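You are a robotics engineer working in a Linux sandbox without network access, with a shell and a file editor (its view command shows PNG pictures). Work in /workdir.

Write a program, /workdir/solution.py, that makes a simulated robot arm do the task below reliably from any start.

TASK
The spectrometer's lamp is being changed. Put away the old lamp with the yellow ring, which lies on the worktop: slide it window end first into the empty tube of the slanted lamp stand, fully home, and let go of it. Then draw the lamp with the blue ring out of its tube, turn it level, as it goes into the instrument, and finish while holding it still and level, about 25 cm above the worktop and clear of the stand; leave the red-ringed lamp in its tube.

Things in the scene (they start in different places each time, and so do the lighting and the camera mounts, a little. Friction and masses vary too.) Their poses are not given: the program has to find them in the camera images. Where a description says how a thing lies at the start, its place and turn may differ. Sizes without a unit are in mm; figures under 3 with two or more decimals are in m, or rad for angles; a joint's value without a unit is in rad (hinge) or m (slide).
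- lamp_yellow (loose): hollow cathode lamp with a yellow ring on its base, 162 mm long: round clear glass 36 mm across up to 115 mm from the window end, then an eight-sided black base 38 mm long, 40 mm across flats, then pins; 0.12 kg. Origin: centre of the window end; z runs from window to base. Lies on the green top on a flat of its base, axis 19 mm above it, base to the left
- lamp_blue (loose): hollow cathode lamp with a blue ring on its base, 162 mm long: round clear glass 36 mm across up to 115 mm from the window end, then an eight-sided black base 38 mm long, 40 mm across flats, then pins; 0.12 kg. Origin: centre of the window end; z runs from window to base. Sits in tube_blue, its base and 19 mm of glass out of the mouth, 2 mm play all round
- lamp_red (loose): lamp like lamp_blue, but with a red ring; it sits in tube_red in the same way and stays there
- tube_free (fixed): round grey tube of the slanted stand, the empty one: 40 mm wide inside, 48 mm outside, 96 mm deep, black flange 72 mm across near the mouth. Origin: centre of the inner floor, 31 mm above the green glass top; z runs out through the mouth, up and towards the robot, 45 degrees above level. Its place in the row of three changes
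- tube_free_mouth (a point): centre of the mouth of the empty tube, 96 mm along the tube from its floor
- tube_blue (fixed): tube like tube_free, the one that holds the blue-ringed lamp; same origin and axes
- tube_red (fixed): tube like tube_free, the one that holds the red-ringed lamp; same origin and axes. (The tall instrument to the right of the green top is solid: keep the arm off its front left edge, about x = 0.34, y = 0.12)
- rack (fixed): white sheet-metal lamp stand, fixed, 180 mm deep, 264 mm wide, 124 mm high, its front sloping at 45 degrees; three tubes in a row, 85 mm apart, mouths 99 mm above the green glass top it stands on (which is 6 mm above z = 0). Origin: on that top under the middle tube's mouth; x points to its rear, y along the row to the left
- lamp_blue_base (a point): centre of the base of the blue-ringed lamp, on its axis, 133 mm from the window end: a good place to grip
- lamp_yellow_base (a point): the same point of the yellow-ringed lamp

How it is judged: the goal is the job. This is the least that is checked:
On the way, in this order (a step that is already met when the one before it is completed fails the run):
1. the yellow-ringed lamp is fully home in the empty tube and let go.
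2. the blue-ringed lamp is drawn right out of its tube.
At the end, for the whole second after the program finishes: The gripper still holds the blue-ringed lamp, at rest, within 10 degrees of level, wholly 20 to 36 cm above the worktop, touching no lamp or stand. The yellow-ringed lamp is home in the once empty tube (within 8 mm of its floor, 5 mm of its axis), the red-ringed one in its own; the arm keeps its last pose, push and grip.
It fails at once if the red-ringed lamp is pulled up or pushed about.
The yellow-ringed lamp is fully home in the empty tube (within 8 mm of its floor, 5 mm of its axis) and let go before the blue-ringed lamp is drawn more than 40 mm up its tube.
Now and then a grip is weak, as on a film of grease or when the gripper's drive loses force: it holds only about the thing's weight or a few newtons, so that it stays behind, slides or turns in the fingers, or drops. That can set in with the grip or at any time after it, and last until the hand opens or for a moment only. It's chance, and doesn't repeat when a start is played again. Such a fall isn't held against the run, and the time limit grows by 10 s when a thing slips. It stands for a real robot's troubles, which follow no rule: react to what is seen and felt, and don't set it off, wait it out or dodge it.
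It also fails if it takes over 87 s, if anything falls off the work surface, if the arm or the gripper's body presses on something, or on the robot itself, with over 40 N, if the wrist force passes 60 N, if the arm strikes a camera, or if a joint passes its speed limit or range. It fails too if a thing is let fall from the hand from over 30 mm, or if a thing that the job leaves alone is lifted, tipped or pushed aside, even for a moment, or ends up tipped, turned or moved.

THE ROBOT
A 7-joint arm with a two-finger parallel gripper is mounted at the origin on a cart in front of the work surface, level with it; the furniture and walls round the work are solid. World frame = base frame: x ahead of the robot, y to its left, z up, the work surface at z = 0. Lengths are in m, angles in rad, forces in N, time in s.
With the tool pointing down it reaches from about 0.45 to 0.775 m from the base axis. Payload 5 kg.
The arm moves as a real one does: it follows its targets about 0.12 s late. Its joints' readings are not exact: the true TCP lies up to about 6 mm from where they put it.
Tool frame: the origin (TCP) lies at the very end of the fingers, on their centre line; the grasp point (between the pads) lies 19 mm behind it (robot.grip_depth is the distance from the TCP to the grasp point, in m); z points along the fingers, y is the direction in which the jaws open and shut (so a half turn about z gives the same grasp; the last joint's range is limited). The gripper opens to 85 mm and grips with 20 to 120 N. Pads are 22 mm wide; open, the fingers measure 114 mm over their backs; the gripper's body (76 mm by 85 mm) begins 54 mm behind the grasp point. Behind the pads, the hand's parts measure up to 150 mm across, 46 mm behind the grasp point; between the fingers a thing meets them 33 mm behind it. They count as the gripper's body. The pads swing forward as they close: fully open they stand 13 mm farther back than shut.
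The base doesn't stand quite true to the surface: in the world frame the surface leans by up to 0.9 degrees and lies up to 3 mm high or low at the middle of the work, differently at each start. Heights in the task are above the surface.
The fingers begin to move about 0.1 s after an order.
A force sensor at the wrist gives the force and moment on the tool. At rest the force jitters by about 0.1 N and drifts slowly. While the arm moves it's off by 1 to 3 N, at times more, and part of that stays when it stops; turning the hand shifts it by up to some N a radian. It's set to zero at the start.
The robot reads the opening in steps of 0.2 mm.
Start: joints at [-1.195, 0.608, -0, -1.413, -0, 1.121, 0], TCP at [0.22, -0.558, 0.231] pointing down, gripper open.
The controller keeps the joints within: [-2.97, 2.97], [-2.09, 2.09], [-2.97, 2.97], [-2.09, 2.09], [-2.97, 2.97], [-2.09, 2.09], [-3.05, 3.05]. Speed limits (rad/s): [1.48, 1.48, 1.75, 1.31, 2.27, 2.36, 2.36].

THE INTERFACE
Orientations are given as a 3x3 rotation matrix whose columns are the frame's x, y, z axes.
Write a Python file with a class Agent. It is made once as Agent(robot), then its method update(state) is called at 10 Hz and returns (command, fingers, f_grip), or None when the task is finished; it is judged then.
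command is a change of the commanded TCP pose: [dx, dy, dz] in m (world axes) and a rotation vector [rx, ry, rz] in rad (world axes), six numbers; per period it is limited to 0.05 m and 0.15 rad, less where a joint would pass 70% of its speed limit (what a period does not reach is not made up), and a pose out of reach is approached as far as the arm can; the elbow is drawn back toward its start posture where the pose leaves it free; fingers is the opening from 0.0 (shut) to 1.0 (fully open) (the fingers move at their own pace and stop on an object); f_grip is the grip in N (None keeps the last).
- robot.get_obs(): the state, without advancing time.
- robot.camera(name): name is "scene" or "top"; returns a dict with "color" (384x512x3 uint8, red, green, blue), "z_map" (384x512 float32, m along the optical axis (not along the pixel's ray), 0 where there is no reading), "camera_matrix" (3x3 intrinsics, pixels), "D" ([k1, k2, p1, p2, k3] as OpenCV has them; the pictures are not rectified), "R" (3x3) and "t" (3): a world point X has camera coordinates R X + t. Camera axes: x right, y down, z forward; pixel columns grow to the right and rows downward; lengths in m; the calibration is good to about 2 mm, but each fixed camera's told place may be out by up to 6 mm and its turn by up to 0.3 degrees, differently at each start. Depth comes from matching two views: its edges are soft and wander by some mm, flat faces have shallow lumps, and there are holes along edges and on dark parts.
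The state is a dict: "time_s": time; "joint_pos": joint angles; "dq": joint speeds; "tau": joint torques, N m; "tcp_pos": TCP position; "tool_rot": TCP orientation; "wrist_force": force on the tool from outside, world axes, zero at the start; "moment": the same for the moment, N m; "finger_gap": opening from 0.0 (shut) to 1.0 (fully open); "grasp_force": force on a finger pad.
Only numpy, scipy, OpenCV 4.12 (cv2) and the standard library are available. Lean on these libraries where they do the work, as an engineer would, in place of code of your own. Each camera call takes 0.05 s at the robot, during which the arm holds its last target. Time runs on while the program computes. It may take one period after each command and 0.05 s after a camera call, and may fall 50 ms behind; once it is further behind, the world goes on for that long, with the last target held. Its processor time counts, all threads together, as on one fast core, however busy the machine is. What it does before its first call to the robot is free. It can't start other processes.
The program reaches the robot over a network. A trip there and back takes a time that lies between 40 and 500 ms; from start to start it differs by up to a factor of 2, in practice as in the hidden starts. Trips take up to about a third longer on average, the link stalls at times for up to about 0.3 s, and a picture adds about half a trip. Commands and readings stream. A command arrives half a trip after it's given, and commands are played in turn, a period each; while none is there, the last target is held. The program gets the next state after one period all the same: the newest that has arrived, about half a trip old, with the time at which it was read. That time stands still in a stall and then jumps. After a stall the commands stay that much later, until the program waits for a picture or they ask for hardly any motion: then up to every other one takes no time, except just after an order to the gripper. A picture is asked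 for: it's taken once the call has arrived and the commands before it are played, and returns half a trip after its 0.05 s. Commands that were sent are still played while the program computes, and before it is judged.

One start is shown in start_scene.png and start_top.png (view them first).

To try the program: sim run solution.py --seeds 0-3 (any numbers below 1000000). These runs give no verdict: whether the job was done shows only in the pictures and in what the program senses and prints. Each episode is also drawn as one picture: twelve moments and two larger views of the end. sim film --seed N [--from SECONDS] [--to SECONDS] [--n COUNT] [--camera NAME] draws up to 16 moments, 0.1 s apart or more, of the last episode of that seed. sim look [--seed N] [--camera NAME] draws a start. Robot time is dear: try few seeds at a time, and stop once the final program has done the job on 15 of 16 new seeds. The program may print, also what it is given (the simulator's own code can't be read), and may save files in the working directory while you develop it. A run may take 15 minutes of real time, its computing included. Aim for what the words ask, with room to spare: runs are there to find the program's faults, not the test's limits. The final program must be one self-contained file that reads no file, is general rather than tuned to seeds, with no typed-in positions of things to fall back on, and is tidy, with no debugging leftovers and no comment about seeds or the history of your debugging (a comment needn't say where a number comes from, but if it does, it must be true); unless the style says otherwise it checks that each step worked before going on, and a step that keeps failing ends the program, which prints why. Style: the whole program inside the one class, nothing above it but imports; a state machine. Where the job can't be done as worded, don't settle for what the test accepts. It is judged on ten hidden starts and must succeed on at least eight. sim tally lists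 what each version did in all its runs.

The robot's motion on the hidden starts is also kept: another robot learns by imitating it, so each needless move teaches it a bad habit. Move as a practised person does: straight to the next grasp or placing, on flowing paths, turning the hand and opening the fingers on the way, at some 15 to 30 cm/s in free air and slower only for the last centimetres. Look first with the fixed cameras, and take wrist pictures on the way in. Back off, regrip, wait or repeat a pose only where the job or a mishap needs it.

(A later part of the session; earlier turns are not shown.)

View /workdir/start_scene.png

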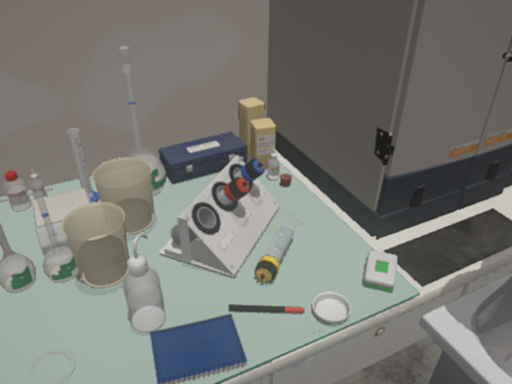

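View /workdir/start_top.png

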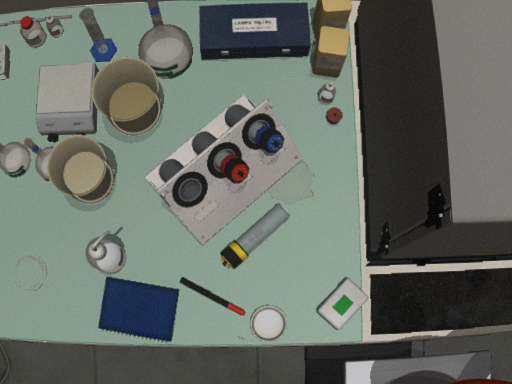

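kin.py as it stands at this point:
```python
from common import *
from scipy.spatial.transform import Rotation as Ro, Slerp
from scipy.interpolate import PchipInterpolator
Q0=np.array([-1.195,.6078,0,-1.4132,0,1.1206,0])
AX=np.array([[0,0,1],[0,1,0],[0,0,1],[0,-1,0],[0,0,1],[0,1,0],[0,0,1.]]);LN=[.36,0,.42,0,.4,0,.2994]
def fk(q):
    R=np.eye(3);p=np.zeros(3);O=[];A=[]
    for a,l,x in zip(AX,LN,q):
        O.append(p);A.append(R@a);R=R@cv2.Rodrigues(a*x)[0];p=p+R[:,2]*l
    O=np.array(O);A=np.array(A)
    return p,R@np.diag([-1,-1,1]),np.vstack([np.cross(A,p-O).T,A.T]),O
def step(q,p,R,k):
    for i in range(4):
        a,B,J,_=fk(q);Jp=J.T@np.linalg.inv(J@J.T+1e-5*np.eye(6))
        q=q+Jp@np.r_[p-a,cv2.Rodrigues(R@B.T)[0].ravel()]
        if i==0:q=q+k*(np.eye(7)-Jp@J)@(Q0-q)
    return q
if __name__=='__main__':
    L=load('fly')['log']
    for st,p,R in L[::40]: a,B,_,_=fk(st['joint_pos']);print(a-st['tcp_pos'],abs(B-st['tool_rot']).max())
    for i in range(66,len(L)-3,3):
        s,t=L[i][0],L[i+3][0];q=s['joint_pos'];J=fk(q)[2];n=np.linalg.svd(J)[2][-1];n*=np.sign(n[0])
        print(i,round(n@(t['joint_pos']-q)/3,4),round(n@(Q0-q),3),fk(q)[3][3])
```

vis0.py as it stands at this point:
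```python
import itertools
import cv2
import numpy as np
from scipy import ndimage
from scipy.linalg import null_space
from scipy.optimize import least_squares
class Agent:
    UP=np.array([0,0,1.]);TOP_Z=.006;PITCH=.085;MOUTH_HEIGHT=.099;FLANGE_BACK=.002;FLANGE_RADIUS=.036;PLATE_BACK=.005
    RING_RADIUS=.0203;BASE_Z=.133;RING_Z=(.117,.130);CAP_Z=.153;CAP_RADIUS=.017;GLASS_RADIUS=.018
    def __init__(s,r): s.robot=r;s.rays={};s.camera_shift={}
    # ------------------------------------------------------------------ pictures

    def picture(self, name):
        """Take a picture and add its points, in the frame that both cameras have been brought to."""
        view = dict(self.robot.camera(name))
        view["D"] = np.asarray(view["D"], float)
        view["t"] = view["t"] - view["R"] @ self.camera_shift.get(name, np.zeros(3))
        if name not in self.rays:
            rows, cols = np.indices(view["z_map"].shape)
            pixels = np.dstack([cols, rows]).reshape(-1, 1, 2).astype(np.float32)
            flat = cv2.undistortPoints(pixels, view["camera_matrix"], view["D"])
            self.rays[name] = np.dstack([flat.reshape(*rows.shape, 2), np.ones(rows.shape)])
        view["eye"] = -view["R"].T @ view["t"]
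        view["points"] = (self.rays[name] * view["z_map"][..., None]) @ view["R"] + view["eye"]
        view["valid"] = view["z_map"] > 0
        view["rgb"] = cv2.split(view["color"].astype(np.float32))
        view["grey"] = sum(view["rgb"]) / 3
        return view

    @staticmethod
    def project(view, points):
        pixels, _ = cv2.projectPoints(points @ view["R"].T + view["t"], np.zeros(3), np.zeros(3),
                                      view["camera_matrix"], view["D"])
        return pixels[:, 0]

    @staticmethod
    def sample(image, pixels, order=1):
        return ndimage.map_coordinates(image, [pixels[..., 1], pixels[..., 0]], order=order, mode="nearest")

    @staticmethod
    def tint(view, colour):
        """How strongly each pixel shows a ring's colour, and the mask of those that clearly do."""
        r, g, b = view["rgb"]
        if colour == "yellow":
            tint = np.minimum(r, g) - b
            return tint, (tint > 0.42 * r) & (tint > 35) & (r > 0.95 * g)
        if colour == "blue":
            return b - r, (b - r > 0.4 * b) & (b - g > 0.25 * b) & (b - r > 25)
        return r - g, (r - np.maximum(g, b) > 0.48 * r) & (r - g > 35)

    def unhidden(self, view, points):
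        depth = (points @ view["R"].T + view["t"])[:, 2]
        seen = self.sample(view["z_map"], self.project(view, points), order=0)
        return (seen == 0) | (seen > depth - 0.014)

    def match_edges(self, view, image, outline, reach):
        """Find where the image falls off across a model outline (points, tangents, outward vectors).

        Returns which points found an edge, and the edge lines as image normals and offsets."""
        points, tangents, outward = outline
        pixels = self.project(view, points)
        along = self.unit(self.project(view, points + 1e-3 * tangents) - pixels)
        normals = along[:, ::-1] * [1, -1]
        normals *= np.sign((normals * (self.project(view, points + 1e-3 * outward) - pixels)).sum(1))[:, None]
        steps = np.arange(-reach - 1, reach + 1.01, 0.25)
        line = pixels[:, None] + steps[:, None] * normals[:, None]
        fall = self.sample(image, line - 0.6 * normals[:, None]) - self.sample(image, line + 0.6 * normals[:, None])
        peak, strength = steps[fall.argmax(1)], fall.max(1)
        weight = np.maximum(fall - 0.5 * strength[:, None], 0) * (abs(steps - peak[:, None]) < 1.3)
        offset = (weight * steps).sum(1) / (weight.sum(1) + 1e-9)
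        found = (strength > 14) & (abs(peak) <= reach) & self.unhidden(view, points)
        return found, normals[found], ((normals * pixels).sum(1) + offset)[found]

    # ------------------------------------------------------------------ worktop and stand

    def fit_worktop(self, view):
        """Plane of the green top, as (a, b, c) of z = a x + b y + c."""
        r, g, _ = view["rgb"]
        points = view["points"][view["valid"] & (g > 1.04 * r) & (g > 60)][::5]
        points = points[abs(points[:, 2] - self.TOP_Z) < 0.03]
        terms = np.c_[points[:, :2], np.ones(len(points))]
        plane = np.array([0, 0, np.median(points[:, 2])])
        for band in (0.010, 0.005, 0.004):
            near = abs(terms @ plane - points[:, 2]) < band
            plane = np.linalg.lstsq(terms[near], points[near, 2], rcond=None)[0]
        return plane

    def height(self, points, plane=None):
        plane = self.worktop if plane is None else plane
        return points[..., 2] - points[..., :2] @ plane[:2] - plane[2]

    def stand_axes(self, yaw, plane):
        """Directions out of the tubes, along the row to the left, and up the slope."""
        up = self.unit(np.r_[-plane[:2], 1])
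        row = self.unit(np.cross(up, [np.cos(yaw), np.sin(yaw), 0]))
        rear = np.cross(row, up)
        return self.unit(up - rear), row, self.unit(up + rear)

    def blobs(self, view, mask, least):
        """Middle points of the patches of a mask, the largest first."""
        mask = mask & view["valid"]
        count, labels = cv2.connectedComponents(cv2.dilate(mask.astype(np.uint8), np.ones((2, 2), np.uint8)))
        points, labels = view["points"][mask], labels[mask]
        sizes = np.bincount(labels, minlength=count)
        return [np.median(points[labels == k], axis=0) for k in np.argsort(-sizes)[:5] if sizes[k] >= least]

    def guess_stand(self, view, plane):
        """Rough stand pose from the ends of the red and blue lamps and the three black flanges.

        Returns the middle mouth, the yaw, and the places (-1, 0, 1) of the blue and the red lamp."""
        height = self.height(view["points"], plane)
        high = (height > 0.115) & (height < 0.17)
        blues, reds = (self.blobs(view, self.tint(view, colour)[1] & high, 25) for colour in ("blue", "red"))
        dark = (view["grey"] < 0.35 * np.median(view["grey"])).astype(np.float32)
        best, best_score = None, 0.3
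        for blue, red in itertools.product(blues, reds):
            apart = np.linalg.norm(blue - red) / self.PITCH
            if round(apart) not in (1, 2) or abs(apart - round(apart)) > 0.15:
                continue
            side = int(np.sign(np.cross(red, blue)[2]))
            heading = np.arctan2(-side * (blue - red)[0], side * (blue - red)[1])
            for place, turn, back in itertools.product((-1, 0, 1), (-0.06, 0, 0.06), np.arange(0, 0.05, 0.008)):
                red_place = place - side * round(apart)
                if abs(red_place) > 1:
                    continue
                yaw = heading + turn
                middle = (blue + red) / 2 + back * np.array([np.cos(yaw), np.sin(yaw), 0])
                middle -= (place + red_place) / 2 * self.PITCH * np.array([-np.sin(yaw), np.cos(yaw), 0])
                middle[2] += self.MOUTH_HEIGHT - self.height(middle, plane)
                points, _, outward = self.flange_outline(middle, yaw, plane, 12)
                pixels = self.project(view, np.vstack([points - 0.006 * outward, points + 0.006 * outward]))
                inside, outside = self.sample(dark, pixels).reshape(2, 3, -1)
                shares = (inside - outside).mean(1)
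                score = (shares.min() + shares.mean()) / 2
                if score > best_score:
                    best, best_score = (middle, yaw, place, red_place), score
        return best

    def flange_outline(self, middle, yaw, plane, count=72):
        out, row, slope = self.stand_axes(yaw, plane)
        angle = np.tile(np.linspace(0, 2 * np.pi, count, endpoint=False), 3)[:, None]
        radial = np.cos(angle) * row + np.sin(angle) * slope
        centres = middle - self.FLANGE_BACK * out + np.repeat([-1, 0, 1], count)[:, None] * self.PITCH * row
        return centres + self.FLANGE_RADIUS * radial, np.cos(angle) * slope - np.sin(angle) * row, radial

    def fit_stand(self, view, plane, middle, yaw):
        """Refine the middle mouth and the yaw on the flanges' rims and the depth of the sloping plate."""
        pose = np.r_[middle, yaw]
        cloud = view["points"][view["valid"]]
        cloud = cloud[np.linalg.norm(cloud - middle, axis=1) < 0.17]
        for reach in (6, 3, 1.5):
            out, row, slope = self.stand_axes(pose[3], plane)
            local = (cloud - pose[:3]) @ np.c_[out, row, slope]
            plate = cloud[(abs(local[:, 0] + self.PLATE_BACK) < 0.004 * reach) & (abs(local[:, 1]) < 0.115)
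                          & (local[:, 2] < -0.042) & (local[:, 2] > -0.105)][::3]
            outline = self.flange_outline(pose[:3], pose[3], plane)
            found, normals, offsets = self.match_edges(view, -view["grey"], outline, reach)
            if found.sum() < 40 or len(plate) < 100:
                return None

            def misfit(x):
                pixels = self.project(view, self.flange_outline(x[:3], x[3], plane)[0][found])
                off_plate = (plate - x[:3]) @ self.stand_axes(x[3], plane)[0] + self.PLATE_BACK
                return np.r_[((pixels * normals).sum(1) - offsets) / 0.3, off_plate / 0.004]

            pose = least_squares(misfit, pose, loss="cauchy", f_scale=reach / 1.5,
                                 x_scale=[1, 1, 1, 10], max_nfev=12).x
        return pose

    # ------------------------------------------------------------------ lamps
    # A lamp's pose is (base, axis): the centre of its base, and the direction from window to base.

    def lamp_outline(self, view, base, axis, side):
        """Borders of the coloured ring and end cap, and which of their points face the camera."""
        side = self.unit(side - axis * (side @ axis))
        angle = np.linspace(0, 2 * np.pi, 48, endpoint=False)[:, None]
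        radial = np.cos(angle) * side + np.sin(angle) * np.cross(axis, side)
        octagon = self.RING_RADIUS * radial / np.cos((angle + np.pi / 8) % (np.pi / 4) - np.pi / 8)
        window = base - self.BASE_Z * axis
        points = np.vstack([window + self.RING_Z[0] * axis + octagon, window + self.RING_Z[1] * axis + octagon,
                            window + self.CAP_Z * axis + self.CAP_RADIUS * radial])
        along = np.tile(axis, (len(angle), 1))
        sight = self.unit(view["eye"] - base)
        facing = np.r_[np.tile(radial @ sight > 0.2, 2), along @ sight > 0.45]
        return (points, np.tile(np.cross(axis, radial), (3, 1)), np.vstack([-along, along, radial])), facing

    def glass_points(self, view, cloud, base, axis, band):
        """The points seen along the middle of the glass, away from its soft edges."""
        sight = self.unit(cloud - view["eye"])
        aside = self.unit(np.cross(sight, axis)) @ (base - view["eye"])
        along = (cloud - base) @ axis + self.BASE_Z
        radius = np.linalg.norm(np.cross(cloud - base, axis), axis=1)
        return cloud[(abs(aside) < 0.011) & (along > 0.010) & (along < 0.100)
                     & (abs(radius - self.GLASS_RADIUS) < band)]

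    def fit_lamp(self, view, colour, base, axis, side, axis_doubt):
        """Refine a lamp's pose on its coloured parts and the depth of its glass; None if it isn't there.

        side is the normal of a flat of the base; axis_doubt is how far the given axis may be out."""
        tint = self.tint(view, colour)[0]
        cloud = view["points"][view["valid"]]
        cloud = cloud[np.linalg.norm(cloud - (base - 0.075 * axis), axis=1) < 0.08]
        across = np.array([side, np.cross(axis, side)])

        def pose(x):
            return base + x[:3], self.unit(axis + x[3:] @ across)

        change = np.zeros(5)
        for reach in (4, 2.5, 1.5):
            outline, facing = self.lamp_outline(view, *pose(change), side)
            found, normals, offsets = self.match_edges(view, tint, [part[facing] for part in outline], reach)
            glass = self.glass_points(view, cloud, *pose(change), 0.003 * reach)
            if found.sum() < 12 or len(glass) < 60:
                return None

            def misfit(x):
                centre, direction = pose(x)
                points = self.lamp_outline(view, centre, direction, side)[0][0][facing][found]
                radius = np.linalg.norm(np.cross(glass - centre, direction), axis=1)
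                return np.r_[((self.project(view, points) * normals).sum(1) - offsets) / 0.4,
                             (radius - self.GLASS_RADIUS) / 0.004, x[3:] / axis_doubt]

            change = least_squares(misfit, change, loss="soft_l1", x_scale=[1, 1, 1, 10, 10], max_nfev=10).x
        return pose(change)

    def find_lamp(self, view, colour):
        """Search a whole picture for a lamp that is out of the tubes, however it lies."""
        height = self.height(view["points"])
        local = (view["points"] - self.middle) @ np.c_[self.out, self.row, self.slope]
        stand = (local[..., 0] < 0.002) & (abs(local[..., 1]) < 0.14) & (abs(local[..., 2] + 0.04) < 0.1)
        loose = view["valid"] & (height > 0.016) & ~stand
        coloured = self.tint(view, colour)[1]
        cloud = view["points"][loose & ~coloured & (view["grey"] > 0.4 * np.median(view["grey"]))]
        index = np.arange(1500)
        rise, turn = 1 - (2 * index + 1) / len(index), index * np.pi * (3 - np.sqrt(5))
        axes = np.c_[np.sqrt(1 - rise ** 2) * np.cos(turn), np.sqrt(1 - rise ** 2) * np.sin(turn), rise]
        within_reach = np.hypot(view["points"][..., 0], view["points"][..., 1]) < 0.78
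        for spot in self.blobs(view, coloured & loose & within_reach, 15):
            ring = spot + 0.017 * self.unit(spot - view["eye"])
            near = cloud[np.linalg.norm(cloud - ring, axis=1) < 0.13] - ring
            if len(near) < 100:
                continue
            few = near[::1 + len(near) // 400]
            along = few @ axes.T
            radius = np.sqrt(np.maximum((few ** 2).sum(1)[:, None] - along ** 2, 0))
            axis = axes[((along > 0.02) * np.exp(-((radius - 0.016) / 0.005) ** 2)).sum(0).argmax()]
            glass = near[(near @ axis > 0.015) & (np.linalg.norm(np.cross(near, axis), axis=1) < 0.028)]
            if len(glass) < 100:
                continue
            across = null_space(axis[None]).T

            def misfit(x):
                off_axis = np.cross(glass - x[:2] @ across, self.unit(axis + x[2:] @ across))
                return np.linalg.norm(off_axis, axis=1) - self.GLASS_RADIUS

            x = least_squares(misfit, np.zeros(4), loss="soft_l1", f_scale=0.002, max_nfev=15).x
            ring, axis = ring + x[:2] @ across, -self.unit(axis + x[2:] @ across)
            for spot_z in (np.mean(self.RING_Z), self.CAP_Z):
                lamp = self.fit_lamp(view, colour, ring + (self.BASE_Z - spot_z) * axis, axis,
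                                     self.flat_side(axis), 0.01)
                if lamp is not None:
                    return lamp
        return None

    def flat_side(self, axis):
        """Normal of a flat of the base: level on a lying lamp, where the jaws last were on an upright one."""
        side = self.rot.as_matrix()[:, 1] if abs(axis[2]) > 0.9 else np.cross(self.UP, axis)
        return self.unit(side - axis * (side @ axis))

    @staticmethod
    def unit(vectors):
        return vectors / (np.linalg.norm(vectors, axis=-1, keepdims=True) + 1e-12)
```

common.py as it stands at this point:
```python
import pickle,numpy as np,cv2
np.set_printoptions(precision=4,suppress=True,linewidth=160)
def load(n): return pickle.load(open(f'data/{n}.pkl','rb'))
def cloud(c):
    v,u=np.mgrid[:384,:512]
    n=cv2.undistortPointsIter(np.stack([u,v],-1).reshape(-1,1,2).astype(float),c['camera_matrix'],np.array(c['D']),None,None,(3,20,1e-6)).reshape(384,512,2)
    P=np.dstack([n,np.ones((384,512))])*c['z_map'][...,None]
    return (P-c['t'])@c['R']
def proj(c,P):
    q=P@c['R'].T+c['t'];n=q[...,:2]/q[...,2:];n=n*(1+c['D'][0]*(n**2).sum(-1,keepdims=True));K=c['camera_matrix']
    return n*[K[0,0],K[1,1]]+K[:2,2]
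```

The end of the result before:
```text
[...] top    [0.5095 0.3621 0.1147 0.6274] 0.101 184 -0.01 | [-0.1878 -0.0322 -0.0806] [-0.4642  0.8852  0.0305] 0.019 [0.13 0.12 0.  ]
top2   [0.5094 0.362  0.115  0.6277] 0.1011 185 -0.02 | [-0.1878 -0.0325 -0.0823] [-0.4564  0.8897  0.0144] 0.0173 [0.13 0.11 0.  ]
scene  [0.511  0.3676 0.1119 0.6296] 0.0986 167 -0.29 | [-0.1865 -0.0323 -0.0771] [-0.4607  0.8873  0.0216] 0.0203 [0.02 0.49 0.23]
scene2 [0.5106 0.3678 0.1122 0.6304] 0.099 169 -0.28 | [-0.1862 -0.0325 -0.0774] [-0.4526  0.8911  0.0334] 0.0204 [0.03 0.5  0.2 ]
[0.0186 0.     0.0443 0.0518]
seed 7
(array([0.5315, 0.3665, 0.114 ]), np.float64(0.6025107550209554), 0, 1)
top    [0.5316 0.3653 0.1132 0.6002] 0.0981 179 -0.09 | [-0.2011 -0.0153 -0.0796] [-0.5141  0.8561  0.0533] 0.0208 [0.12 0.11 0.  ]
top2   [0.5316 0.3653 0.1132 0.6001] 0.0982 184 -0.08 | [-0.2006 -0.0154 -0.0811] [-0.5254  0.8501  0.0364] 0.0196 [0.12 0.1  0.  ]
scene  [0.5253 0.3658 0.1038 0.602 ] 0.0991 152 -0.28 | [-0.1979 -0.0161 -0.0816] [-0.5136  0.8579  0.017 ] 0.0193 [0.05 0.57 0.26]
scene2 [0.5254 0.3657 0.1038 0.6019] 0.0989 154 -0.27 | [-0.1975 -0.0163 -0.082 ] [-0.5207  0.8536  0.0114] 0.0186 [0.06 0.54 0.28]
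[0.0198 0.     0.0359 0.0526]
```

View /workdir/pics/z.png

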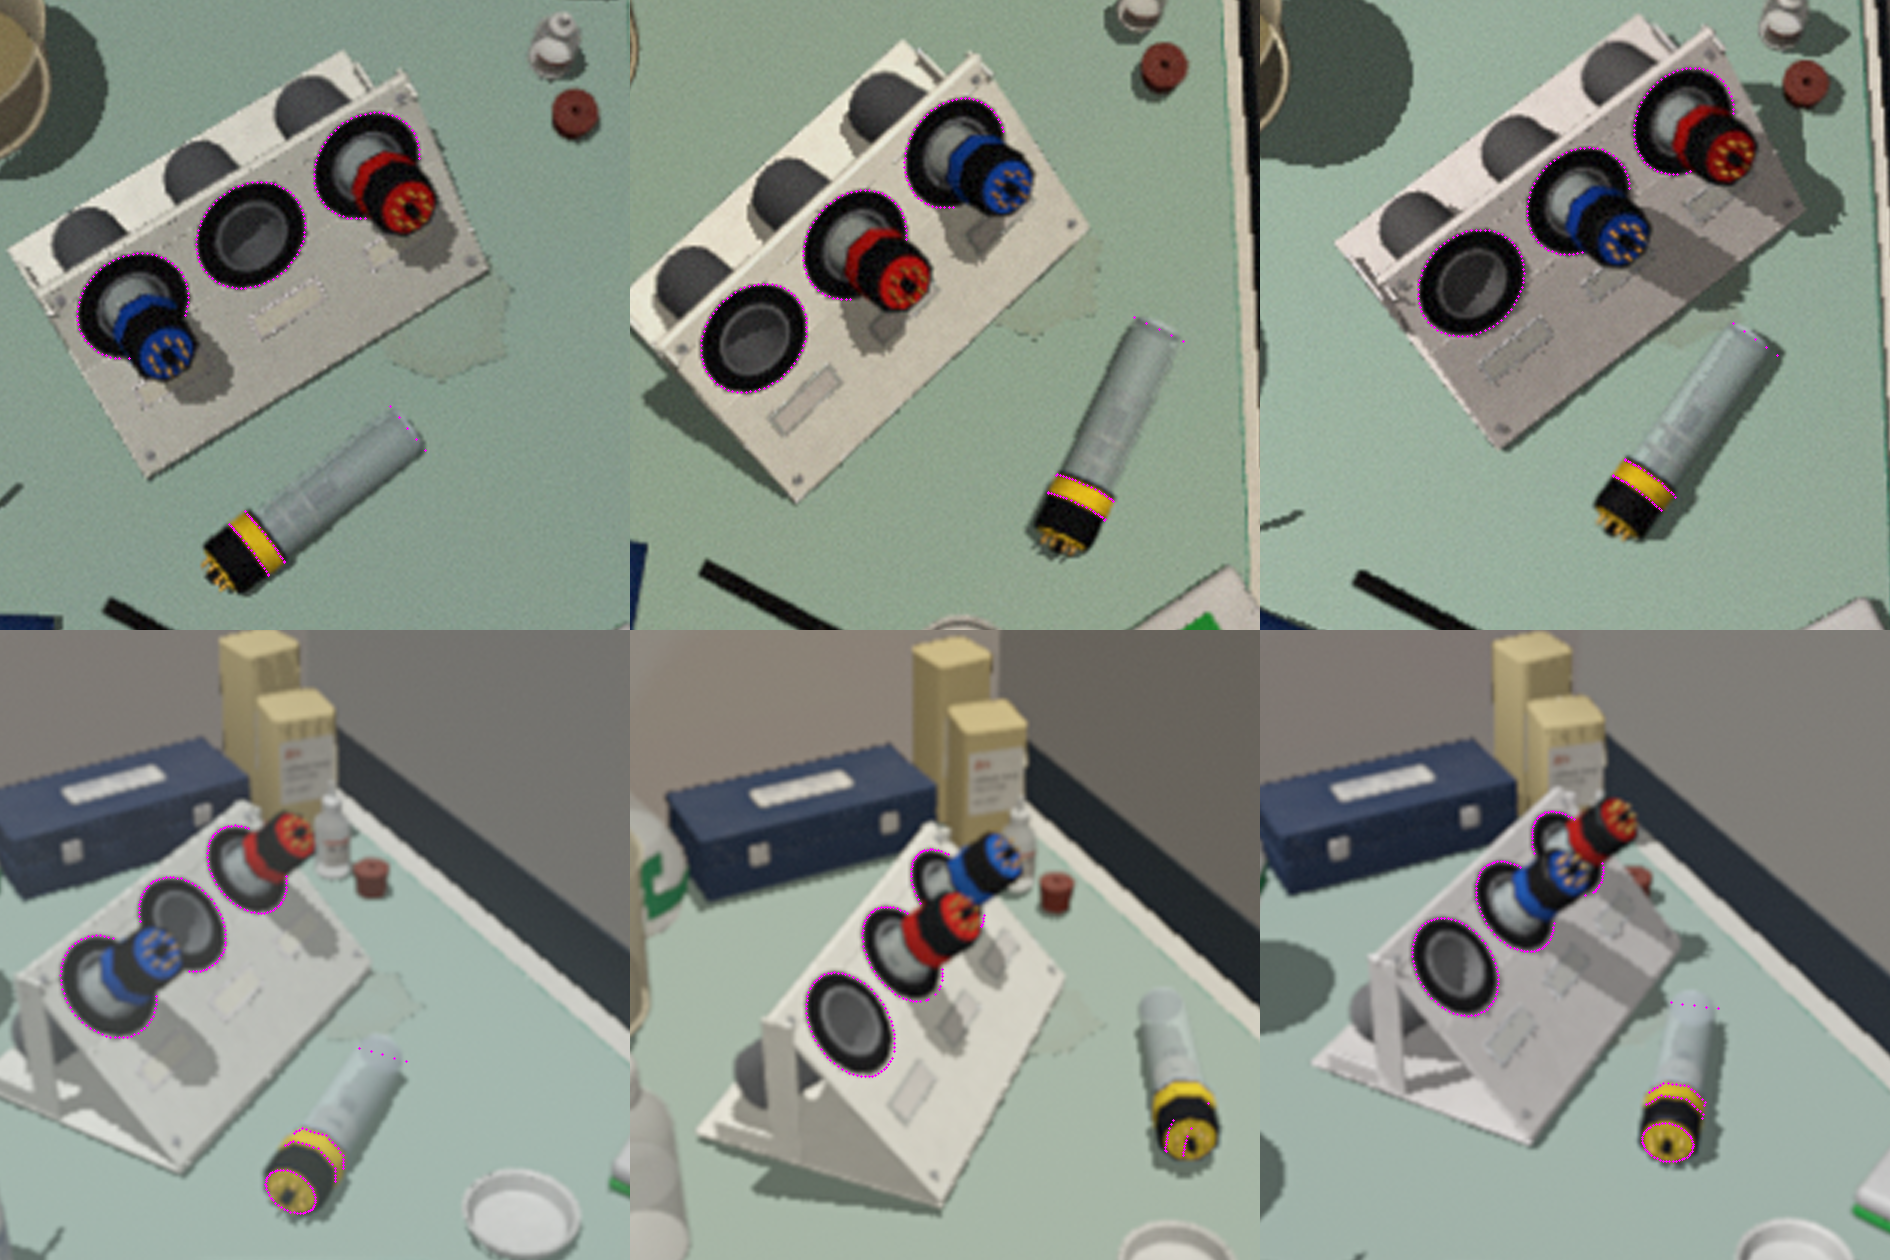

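```bash
cd /workdir; cat > head.part <<'E'
import itertools

import cv2
import numpy as np
from scipy import ndimage
from scipy.interpolate import BSpline
from scipy.linalg import null_space
from scipy.optimize import least_squares
from scipy.spatial import cKDTree
from scipy.spatial.transform import Rotation


class Agent:
    """Puts the yellow lamp into the empty tube, then draws the blue lamp and holds it level.

    A state machine. Each state is a generator method named state_*, which yields one motion
    command a period and returns the next state, or None at the end. Without a mishap:

        look -> reach -> grip -> carry -> aim -> enter -> seat -> release     (yellow lamp)
             -> reach -> grip -> level -> confirm                             (blue lamp)

    A lamp that lands on the tube's rim leads to shift, one that has turned too far in the fingers
    to set_down, and one that is lost to search.
    """

    UP = np.array([0.0, 0.0, 1.0])

    # The bench and the stand
    TOP_Z = 0.006
    INSTRUMENT_EDGE = np.array([0.34, 0.12])
    PITCH = 0.085
    MOUTH_HEIGHT = 0.099
    TUBE_DEPTH = 0.096
    FLANGE_RADIUS = 0.036
    FLANGE_BACK = 0.002     # flange behind the mouth
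    PLATE_BACK = 0.005      # sloping plate behind the mouth

    # A lamp; z is measured from the window end
    GLASS_RADIUS = 0.018
    BASE_Z = 0.133
    RING_Z = (0.117, 0.131)
    RING_RADIUS = 0.0203
    CAP_Z = 0.153
    CAP_RADIUS = 0.0175

    # The robot
    PERIOD = 0.1
    SHOULDER = np.array([0.0, 0.0, 0.36])
    WRIST_BACK = 0.30               # wrist behind the TCP
    WRIST_RANGE = (0.415, 0.80)     # wrist from the shoulder
    HAND_BALLS = np.array([[0.08, 0.07], [0.14, 0.055], [0.21, 0.06], [0.30, 0.09]])  # behind the TCP, radius
    STROKE = 0.085

    # The job
    OPEN = 0.8
    GRIP_FORCE = 80.0
    BUMP_FORCE = 22.0
    TOUCH_FORCE = 5.0
    AIM_GAP = 0.022         # window in front of the mouth while aiming
    SHOW_HEIGHT = 0.255
    TRIES = {"reach": 6, "aim": 7, "shift": 7, "level": 5, "set_down": 3, "search": 6}

    def __init__(self, robot):
        self.robot = robot
        self.obs = None
        self.pos = self.rot = None          # commanded TCP pose
        self.fingers = 1.0
        self.rays = {}
        self.camera_shift = {}
        self.worktop = self.obstacles = None
        self.middle = self.out = self.row = self.slope = None
        self.mouths = {}                    # for each lamp, the mouth of its tube
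        self.colour = "yellow"              # the lamp being handled
        self.lamp = None                    # its pose before it is gripped
        self.in_tube = False
        self.hold = None                    # its pose in the tool frame once gripped
        self.free_place = None              # where the yellow lamp lay
        self.tare = np.zeros(6)
        self.visits = dict.fromkeys(self.TRIES, 0)
        self.running = self.state_look()

    def update(self, state):
        self.obs = state
        if self.pos is None:
            self.pos, self.rot = self.read_pose()
        while self.running is not None:
            try:
                return next(self.running), self.fingers, self.GRIP_FORCE
            except StopIteration as ended:
                self.switch(ended.value)
        return None

    def switch(self, state):
        name = state and state.__name__.removeprefix("state_")
        if name in self.visits:
            self.visits[name] += 1
            if self.visits[name] > self.TRIES[name]:
                state = self.give_up(f"'{name}' keeps failing with the {self.colour} lamp")
        self.running = state and state()

    @staticmethod
    def give_up(reason):
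        print(f"Stopping: {reason}.")

E
cat > states.part <<'E'
    # ------------------------------------------------------------------ states

    def state_look(self):
        """Find the stand and the yellow lamp, and bring the two cameras into one frame."""
        views = {name: self.picture(name) for name in ("top", "scene")}
        planes = {name: self.fit_worktop(view) for name, view in views.items()}
        guess = self.guess_stand(views["top"], planes["top"])
        if guess is None:
            return self.give_up("the stand with the red and the blue lamp is not in sight")
        pose, (blue, red), poses = np.r_[guess[0], guess[1]], guess[2:], {}
        for name, view in views.items():
            middle = pose[:3] + (self.MOUTH_HEIGHT - self.height(pose[:3], planes[name])) * self.UP
            pose = poses[name] = self.fit_stand(view, planes[name], middle, pose[3])
            if pose is None:
                return self.give_up(f"the stand's tubes can't be made out by the {name} camera")

        # The cameras are averaged, but the top's height is better known than either of them sees it.
        pose = (poses["top"] + poses["scene"]) / 2
        self.middle = np.r_[pose[:2], 0.3 * pose[2] + 0.7 * (self.TOP_Z + self.MOUTH_HEIGHT)]
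        lean = (planes["top"][:2] + planes["scene"][:2]) / 2
        self.worktop = np.r_[lean, self.middle[2] - self.MOUTH_HEIGHT - lean @ self.middle[:2]]
        self.out, self.row, self.slope = self.stand_axes(pose[3], self.worktop)
        self.mouths = {"yellow": self.middle - (blue + red) * self.PITCH * self.row,
                       "blue": self.middle + blue * self.PITCH * self.row}
        for name, view in views.items():
            self.camera_shift[name] = self.middle - poses[name][:3]
            self.shift_view(view, self.camera_shift[name])

        cloud = views["top"]["points"][views["top"]["valid"]][::3]
        self.obstacles = cKDTree(cloud[self.height(cloud) > 0.055])
        self.lamp = self.free_place = self.find_lamp(views["top"]) or self.find_lamp(views["scene"])
        if self.lamp is None:
            return self.give_up("the yellow lamp is not in sight")
        yield np.zeros(6)
        return self.state_reach

    def state_reach(self):
        """Bring the open fingers round the lamp's base."""
        grasp = self.choose_grasp()
        if grasp is None:
            return self.give_up(f"the {self.colour} lamp lies where the hand can't get at it")
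        pos, rot = grasp
        path = [(pos - (0.10 if self.in_tube else 0.17) * rot.apply(self.UP), rot), grasp]
        if self.pos[1] < self.INSTRUMENT_EDGE[1]:
            path = self.past_instrument(rot) + path
        elif self.height(self.pos) < 0.2:
            path.insert(0, (self.pos - 0.10 * self.rot.apply(self.UP), self.rot))
        self.fingers = self.OPEN
        trouble = yield from self.move(path, last=0.015)
        if trouble:
            print(f"Bumped into something on the way to the {self.colour} lamp.")
            return self.state_search
        if not (yield from self.arrive()):
            return self.give_up(f"the arm does not get to the {self.colour} lamp")
        return self.state_grip

    def state_grip(self):
        self.fingers = 0.0
        deadline, gap = self.obs["time_s"] + 2.5, self.gap()
        while self.obs["time_s"] < deadline and not (self.gripping() and abs(self.gap() - gap) < 0.001):
            gap = self.gap()
            yield np.zeros(6)
        if not self.gripping():
            print(f"No firm grip on the {self.colour} lamp.")
            return self.state_search
        self.note_hold(*self.lamp, centred=True)
        if self.colour == "blue":
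            return self.state_level
        if self.in_tube:
            self.tare = self.wrench()
            return self.state_seat
        return self.state_carry

    def state_carry(self):
        """Lift the yellow lamp and bring its window in front of the empty tube."""
        pos, rot = self.tool_in_tube(-self.AIM_GAP)
        trouble = yield from self.move([(self.pos + 0.14 * self.UP, self.rot), (pos + 0.075 * self.out, rot),
                                        (pos, rot)], carrying=True)
        if trouble == "bump":
            return self.give_up("the yellow lamp ran into something on the way to the stand")
        return self.state_search if trouble else self.state_aim

    def state_aim(self):
        """See where the lamp is in the hand, with the camera that has also seen the tube."""
        yield from self.arrive()
        mishap = yield from self.check_hold(pictures=2)
        return mishap or self.state_enter

    def state_enter(self):
        """Line the lamp up with the tube and feel its window through the mouth."""
        self.tare = self.wrench()
        yield from self.move([self.tool_in_tube(min(self.depth() / 2, -0.004)), self.tool_in_tube(-0.004)], speed=0.06)
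        outcome = yield from self.feel(-self.out, 0.010)
        return {"lost": self.state_search, "touch": self.state_shift, None: self.state_seat}[outcome]

    def state_shift(self):
        """The window is on the tube's rim: the moment tells on which side, so step the other way."""
        readings = []
        for _ in range(5):
            yield np.zeros(6)
            readings.append(self.wrench() - self.tare)
        force, moment = np.mean(readings, axis=0).reshape(2, 3)
        base, axis = self.held_lamp()
        moment = moment - np.cross(base - self.BASE_Z * axis - self.pos, force)
        contact = np.cross(self.out, moment) / (force @ self.out)
        print("RIM", force @ np.c_[self.out, self.row, self.slope], contact @ np.c_[self.row, self.slope], self.depth())
        self.mouths["yellow"] = self.mouths["yellow"] - 0.0022 * self.unit(contact)
        yield from self.move([(self.pos + (self.depth() + 0.004) * self.out, self.rot)], speed=0.06)
        yield from self.arrive()
        return self.state_enter

    def state_seat(self):
        """Slide the lamp down to the tube's floor."""
        remaining = self.TUBE_DEPTH - self.depth()
        outcome = yield from self.feel(-self.out, remaining + 0.005, free=remaining - 0.004, yielding=True)
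        print("SEAT", outcome, self.depth())
        return self.state_search if outcome == "lost" else self.state_release

    def state_release(self):
        """Let go, and see that the yellow lamp is home."""
        yield from self.open_hand()
        drawn = self.drawn_out(self.picture("scene"))
        print("DRAWN", drawn)
        if drawn is None or drawn > 0.005:
            return self.state_search
        return self.turn_to_blue()

    def state_level(self):
        """Draw the blue lamp along its tube, if it is in it, and bring it level above the top."""
        path = []
        if self.in_tube:
            path = [(self.pos + (self.depth() + past) * self.out, self.rot) for past in (0.0, 0.04)]
        elif self.height(self.pos) < 0.2:
            path = [(self.pos + (self.SHOW_HEIGHT - self.height(self.pos)) * self.UP, self.rot)]
        trouble = yield from self.move(path + [self.show_pose()], speed=0.16, first=0.01, carrying=True)
        if trouble == "bump":
            return self.give_up("the blue lamp is stuck")
        self.in_tube = False
        return self.state_search if trouble else self.state_confirm

    def state_confirm(self):
        yield from self.arrive()
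        mishap = yield from self.check_hold(pictures=1)
        if mishap:
            return mishap
        if abs(self.held_lamp()[1][2]) > np.sin(np.radians(4)):
            return self.state_level
        print("Done: the yellow lamp is home and the blue lamp is held level.")
        return None

    def state_set_down(self):
        """Put the lamp down where the yellow one lay, upright if it hangs, to grip it afresh."""
        base, axis = self.free_place
        side = self.flat_side(axis)
        if self.hold_tilt() > np.radians(48):
            base, axis, side = base + (self.BASE_Z - self.height(base)) * self.UP, self.UP, -self.row
        pos, rot = self.tool_for(base + 0.008 * self.UP, axis, side)
        above = np.r_[pos[:2], max(self.pos[2], pos[2] + 0.05)]
        trouble = yield from self.move([(above, self.rot), (above, rot), (pos, rot)], speed=0.15, carrying=True)
        if not trouble:
            yield from self.arrive()
            self.tare = self.wrench()
            yield from self.feel(-self.UP, 0.016)
        return self.state_search

    def state_search(self):
        """Open the hand and find the lamp again, in its tube or elsewhere."""
        yield from self.open_hand()
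        for stepped_aside in (False, True):
            if stepped_aside:
                yield from self.move([(self.pos - 0.12 * self.rot.apply(self.UP), self.rot), self.lookout()])
                yield from self.arrive()
            for name in ("top", "scene") if stepped_aside else ("scene", "top"):
                view = self.picture(name)
                drawn = self.drawn_out(view)
                self.in_tube = drawn is not None
                if self.in_tube and self.colour == "yellow" and drawn <= 0.005:
                    return self.turn_to_blue()
                self.lamp = self.lamp_in_tube(self.TUBE_DEPTH - drawn) if self.in_tube else self.find_lamp(view)
                if self.lamp is not None:
                    return self.state_reach
        return self.give_up(f"the {self.colour} lamp is lost from sight")

    def turn_to_blue(self):
        self.colour, self.in_tube = "blue", True
        self.lamp = self.lamp_in_tube(self.TUBE_DEPTH)
        return self.state_reach

    def check_hold(self, pictures):
        """Measure the lamp's pose in the hand. Returns the state that deals with a mishap, if there is one."""
        base, axis = self.held_lamp()
        side = self.rot.as_matrix()[:, 1]
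        seen = []
        for _ in range(pictures):
            view = self.picture("scene")
            lamp = self.fit_lamp(view, base, axis, side, 0.001)
            print("HOLD", lamp and (lamp[0] - base, lamp[1] - axis))
            if lamp is None:
                return self.state_set_down
            seen.append(lamp)
        yield np.zeros(6)
        self.note_hold(*np.mean(seen, axis=0))
        return None

E
cat > motion.part <<'E'
    # ------------------------------------------------------------------ poses

    def lamp_frame(self, axis, side):
        side = self.unit(side - axis * (side @ axis))
        return Rotation.from_matrix(np.c_[np.cross(side, axis), side, axis])

    def lamp_in_tube(self, depth):
        """The lamp's pose with its window that deep in its tube."""
        return self.mouths[self.colour] + (self.BASE_Z - depth) * self.out, self.out

    def note_hold(self, base, axis, centred=False):
        """Record the lamp's pose in the tool frame; closing jaws will have centred it."""
        base, axis = self.rot.inv().apply([base - self.pos, axis]) * [1, not centred, 1]
        self.hold = base, self.unit(axis)

    def held_lamp(self):
        return self.pos + self.rot.apply(self.hold[0]), self.rot.apply(self.hold[1])

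    def hold_tilt(self):
        """How far the fingers lean from square to the lamp towards pointing at its window."""
        return np.arctan2(-self.hold[1][2], -self.hold[1][0])

    def depth(self):
        """How deep the held lamp's window is in its tube."""
        return self.BASE_Z - (self.held_lamp()[0] - self.mouths[self.colour]) @ self.out

    def tool_for(self, base, axis, side, hold=None):
        """The tool pose that gives the lamp this pose, with the jaws along side."""
        hold = hold or self.hold
        rot = self.lamp_frame(axis, side) * self.lamp_frame(hold[1], np.array([0.0, 1.0, 0.0])).inv()
        return base - rot.apply(hold[0]), rot

    def tool_in_tube(self, depth, hold=None):
        return self.tool_for(*self.lamp_in_tube(depth), -self.row, hold)

    def show_pose(self, hold=None):
        """The tool pose with the lamp level above its tube, as far to the front as the arm can fold."""
        front = self.unit(self.out * [1, 1, 0])
        for ahead in np.arange(0.145, 0.04, -0.01):
            base = self.mouths["blue"] + ahead * front
            base[2] += self.SHOW_HEIGHT - self.height(base)
            pose = self.tool_for(base, front, -self.row, hold)
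            if self.reach_margin(pose) > 0.02:
                break
        return pose

    def reach_margin(self, pose):
        span = np.linalg.norm(pose[0] - self.WRIST_BACK * pose[1].apply(self.UP) - self.SHOULDER)
        return min(span - self.WRIST_RANGE[0], self.WRIST_RANGE[1] - span)

    def clearance(self, pose):
        centres = pose[0] - self.HAND_BALLS[:, :1] * pose[1].apply(self.UP)
        return (self.obstacles.query(centres)[0] - self.HAND_BALLS[:, 1]).min()

    def choose_grasp(self):
        """Grip across the base, with the fingers at a lean that suits both the pick and what follows."""
        base, axis = self.lamp
        liked = np.radians(30 if self.colour == "yellow" else 25)
        best, best_score = None, -np.inf
        for tilt in np.radians(np.arange(5, 46, 2.5)):
            to_base = -np.array([np.cos(tilt), 0, np.sin(tilt)])
            to_hand = np.array([np.sin(tilt), 0, -np.cos(tilt)])
            hold = -self.robot.grip_depth * self.UP - 0.006 * to_hand - 0.002 * to_base, to_base
            grasp = self.tool_for(base, axis, self.flat_side(axis), hold)
            later = ([self.show_pose(hold)] if self.colour == "blue"
                     else [self.tool_in_tube(depth, hold) for depth in (-0.06, self.TUBE_DEPTH)])
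            reach = min(self.reach_margin(pose) for pose in [grasp] + later)
            room = np.inf if self.in_tube else self.clearance(grasp)
            score = min(reach, 0.025) + min(room, 0.03) - 0.01 * abs(tilt - liked)
            if min(reach, room) > 0 and score > best_score:
                best, best_score = grasp, score
        return best

    def past_instrument(self, rot):
        """Way points in front of the instrument, high enough for the arm to fold that close."""
        x, y = self.INSTRUMENT_EDGE
        turn = (rot * self.rot.inv()).as_rotvec()
        return [(np.array([x - 0.12, y - 0.27, 0.54]), self.rot),
                (np.array([x - 0.11, y + 0.12, 0.54]), Rotation.from_rotvec(0.2 * turn) * self.rot)]

    def lookout(self):
        """A pose beside the instrument from which the arm hides little from the cameras."""
        return np.r_[self.INSTRUMENT_EDGE + [-0.12, 0.14], 0.46], Rotation.from_euler("x", np.pi)

    # ------------------------------------------------------------------ feeling and moving

    def read_pose(self):
        return np.array(self.obs["tcp_pos"]), Rotation.from_matrix(self.obs["tool_rot"])

    def wrench(self):
        return np.r_[self.obs["wrist_force"], self.obs["moment"]]

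    def gap(self):
        return self.obs["finger_gap"] * self.STROKE

    def holding(self):
        return 0.033 < self.gap() < 0.046

    def gripping(self):
        return self.holding() and self.obs["grasp_force"] > 0.4 * self.GRIP_FORCE

    def open_hand(self):
        self.fingers = self.OPEN
        deadline = self.obs["time_s"] + 2.0
        while self.gap() < 0.048 and self.obs["time_s"] < deadline:
            yield np.zeros(6)

    def step_to(self, pos, rot):
        command = np.r_[pos - self.pos, (rot * self.rot.inv()).as_rotvec()]
        self.pos, self.rot = pos, rot
        return command

    def plan(self, path, speed, first, last):
        """One pose a period along a curve that rounds the path's corners, slow over its first and last stretch."""
        nodes = np.array([np.r_[pos, (rot * self.rot.inv()).as_rotvec()] for pos, rot in [(self.pos, self.rot)] + path])
        degree = min(2, len(path))
        knots = np.r_[np.zeros(degree), np.linspace(0, 1, len(nodes) - degree + 1), np.ones(degree)]
        curve, share = BSpline(knots, nodes, degree), np.linspace(0, 1, 600)
        steps = np.diff(curve(share), axis=0)
        # A turn counts as the distance that takes as long, at 0.8 rad/s.
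        length = np.maximum(np.linalg.norm(steps[:, :3], axis=1), np.linalg.norm(steps[:, 3:], axis=1) * speed / 0.8)
        gone = np.cumsum(length) - length / 2
        pace = np.full(len(length), speed)
        for distance, stretch in ((gone, first), (length.sum() - gone, last)):
            pace = np.minimum(pace, np.sqrt(np.minimum(distance, 0.0025 + np.maximum(distance - stretch, 0))))
        times = np.r_[0, np.cumsum(length / (pace + 1e-6))]
        ticks = np.linspace(0, times[-1], int(times[-1] / self.PERIOD) + 2)[1:]
        return [(node[:3], Rotation.from_rotvec(node[3:]) * self.rot) for node in curve(np.interp(ticks, times, share))]

    def move(self, path, speed=0.23, first=0.0, last=0.0, carrying=False):
        """Follow a path. Stops early with "bump", or with "lost" if a carried lamp leaves the fingers."""
        force = self.wrench()[:3]
        for pos, rot in self.plan(path, speed, first, last):
            if carrying and not self.holding():
                print(f"The {self.colour} lamp slipped out of the fingers.")
                return "lost"
            if np.linalg.norm(self.wrench()[:3] - force) > self.BUMP_FORCE:
                for back in self.plan([self.read_pose()], speed, 0, 0):
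                    yield self.step_to(*back)
                return "bump"
            yield self.step_to(pos, rot)
        return None

    def arrive(self):
        """Wait for the arm to report the commanded pose, and make up what the controller left out."""
        goal = self.pos, self.rot
        for _ in range(2):
            deadline = self.obs["time_s"] + 1.5
            while self.obs["time_s"] < deadline:
                pos, rot = self.read_pose()
                if np.linalg.norm(pos - self.pos) < 0.002 and (rot * self.rot.inv()).magnitude() < 0.01:
                    return True
                yield np.zeros(6)
            print("RESYNC", self.pos - self.read_pose()[0])
            self.pos, self.rot = self.read_pose()
            yield from self.move([goal], speed=0.05)
        return False

    def feel(self, direction, distance, free=0.0, yielding=False):
        """Push the held lamp along a line: "touch" if it meets something, "lost" if it slips out.

        Past the stretch known to be free, the command leads the arm's late reports by only a little,
        which bounds the force. If yielding, the hand gives way to sideways forces."""
        start, sent, step = self.pos, 0.0, 0.0
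        deadline = self.obs["time_s"] + 8.0
        while self.obs["time_s"] < deadline:
            if not self.holding():
                print(f"The {self.colour} lamp slipped out of the fingers.")
                return "lost"
            force = (self.wrench() - self.tare)[:3]
            reached = (self.read_pose()[0] - start) @ direction
            if -force @ direction > self.TOUCH_FORCE:
                yield self.step_to(self.pos + min(reached + 0.0005 - sent, 0) * direction, self.rot)
                return "touch"
            if reached > distance - 0.001:
                break
            step = min(step + 0.002, max(0.0015, min(0.007, (free - sent) / 2)))
            step = np.clip(min(distance, max(reached, free + 0.002) + 0.005) - sent, 0, step)
            sent += step
            aside = force - (force @ direction) * direction
            give = yielding * self.unit(aside) * np.clip(2e-5 * (np.linalg.norm(aside) - 2.5), 0, 0.0003)
            yield self.step_to(self.pos + step * direction + give, self.rot)
        return None

E
python3 - <<'E'
s=open('vision.part').read()
s=s.replace('''        view["t"] = view["t"] - view["R"] @ self.camera_shift.get(name, np.zeros(3))\n''','')
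s=s.replace('''        view["grey"] = sum(view["rgb"]) / 3
        return view
''','''        view["grey"] = sum(view["rgb"]) / 3
        self.shift_view(view, self.camera_shift.get(name, np.zeros(3)))
        return view

    @staticmethod
    def shift_view(view, shift):
        view.update(t=view["t"] - view["R"] @ shift, eye=view["eye"] + shift, points=view["points"] + shift)
''')
s=s.replace('fit_lamp(self, view, colour,','fit_lamp(self, view,').replace('find_lamp(self, view, colour)','find_lamp(self, view)').replace('self.fit_lamp(view, colour,','self.fit_lamp(view,')
s=s.replace('tint = self.tint(view, colour)[0]','tint = self.tint(view, self.colour)[0]').replace('coloured = self.tint(view, colour)[1]','coloured = self.tint(view, self.colour)[1]')
s=s.replace('''    def flat_side(''','''    def drawn_out(self, view):
        return 0.0

    def flat_side(''')
open('vision.part','w').write(s)
E
cat > dev.part <<'E'

import pickle as _pk
np.set_printoptions(precision=4,suppress=True,linewidth=170)
_A=Agent
class Agent(_A):
    def __init__(s,r):
        s.rec={'log':[],'pics':[]};s.nm='look'
        class W:
            grip_depth=r.grip_depth
            def camera(w,n):
                c=r.camera(n);s.rec['pics'].append((n,s.nm,c,{k:__import__('copy').deepcopy(v) for k,v in s.__dict__.items() if k not in('rec','robot','running','rays','obstacles')}));return c
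        super().__init__(W())
    def switch(s,st):
        s.nm=st and st.__name__[6:]
        print(' >%.1f'%s.obs['time_s'],s.nm,s.obs['joint_pos'].round(2),'gap %.4f f %.0f'%(s.gap(),s.obs['grasp_force']), 'tilt %.1f'%np.degrees(s.hold_tilt()) if s.hold else '')
        super().switch(st)
    def update(s,st):
        c=super().update(st);s.rec['log'].append((s.nm,st,s.pos))
        if c is None:
            n='r%d'%(int(abs(s.rec['pics'][0][2]['t'][0])*1e7)%100000);print(n)
            _pk.dump(s.rec,open(f'data/{n}.pkl','wb'))
        return c
E
cat > mk.sh <<'E'
cat head.part states.part motion.part vision.part > solution.py; cat solution.py dev.part > dev.py
E
sh mk.sh
cat > off.py <<'E'
# kinematic dry run of the whole program on recorded starts
from kin import *
import solution,sys
W=np.array([-0.027,0.0883,0.0563,0,0.0148,0.0494,0.0099]);VL=np.array([1.48,1.48,1.75,1.31,2.27,2.36,2.36]);QL=np.array([2.97,2.09,2.97,2.09,2.97,2.09,3.05])
def box(p): return np.linalg.norm(np.maximum([.333-p[0],p[1]-.122,p[2]-.635],0))
for n in sys.argv[1:]:
    d=load(n)
    if 'pics' in d:d={p[0]:p[2] for p in d['pics'][:2]}
    class Rb:
        grip_depth=.0187;camera=staticmethod(lambda n:d[n])
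    class A(solution.Agent):
        def check_hold(s,pictures):
            yield np.zeros(6)
        def drawn_out(s,v):return 0.
        def switch(s,st):s.nm=st and st.__name__[6:]+s.colour[0];super().switch(st)
    a=A(Rb);q=Q0.copy();g=1;t=0;S={}
    while 1:
        p,R,J,O=fk(q)
        c=a.update(dict(time_s=t,joint_pos=q,dq=q*0,tcp_pos=p,tool_rot=R,wrist_force=np.zeros(3),moment=np.zeros(3),finger_gap=g,grasp_force=80*(g<.5)))
        if c is None:break
        g=max(c[1],.47);t+=.1;q2=q+(np.eye(7)-np.linalg.pinv(J)@J)@(W*(Q0-q));q2=step(q2,a.pos,a.rot.as_matrix(),0)
        cl=min([box(O[3]+(O[5]-O[3])*u)-.08 for u in np.linspace(0,1,9)]+[box(p-R[:,2]*u)-.075 for u in(.06,.14,.22)])
        lc=1
        if a.nm=='carryy':
            b,ax=a.held_lamp();lc=a.obstacles.query(b-np.linspace(0,.115,8)[:,None]*ax)[0].min()-.018
        if a.nm=='reachy':lc=a.clearance((a.pos,a.rot))
        S.setdefault(a.nm,[]).append([-(abs(q2-q)*10/VL).max(),(QL-abs(q)).min(),cl,lc,np.degrees(a.hold_tilt()) if a.hold else 0]);q=q2
    print(n,round(t,1))
    for k in('reachy','carryy','seaty','reachb','levelb'):print('   ',k,len(S[k]),np.min(S[k],0).round(3))
E
python3 off.py s{0..7}
```

```text
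Traceback (most recent call last):
  File "/workdir/off.py", line 24, in <module>
    if a.nm=='carryy':
       ^^^^
AttributeError: 'A' object has no attribute 'nm'
```

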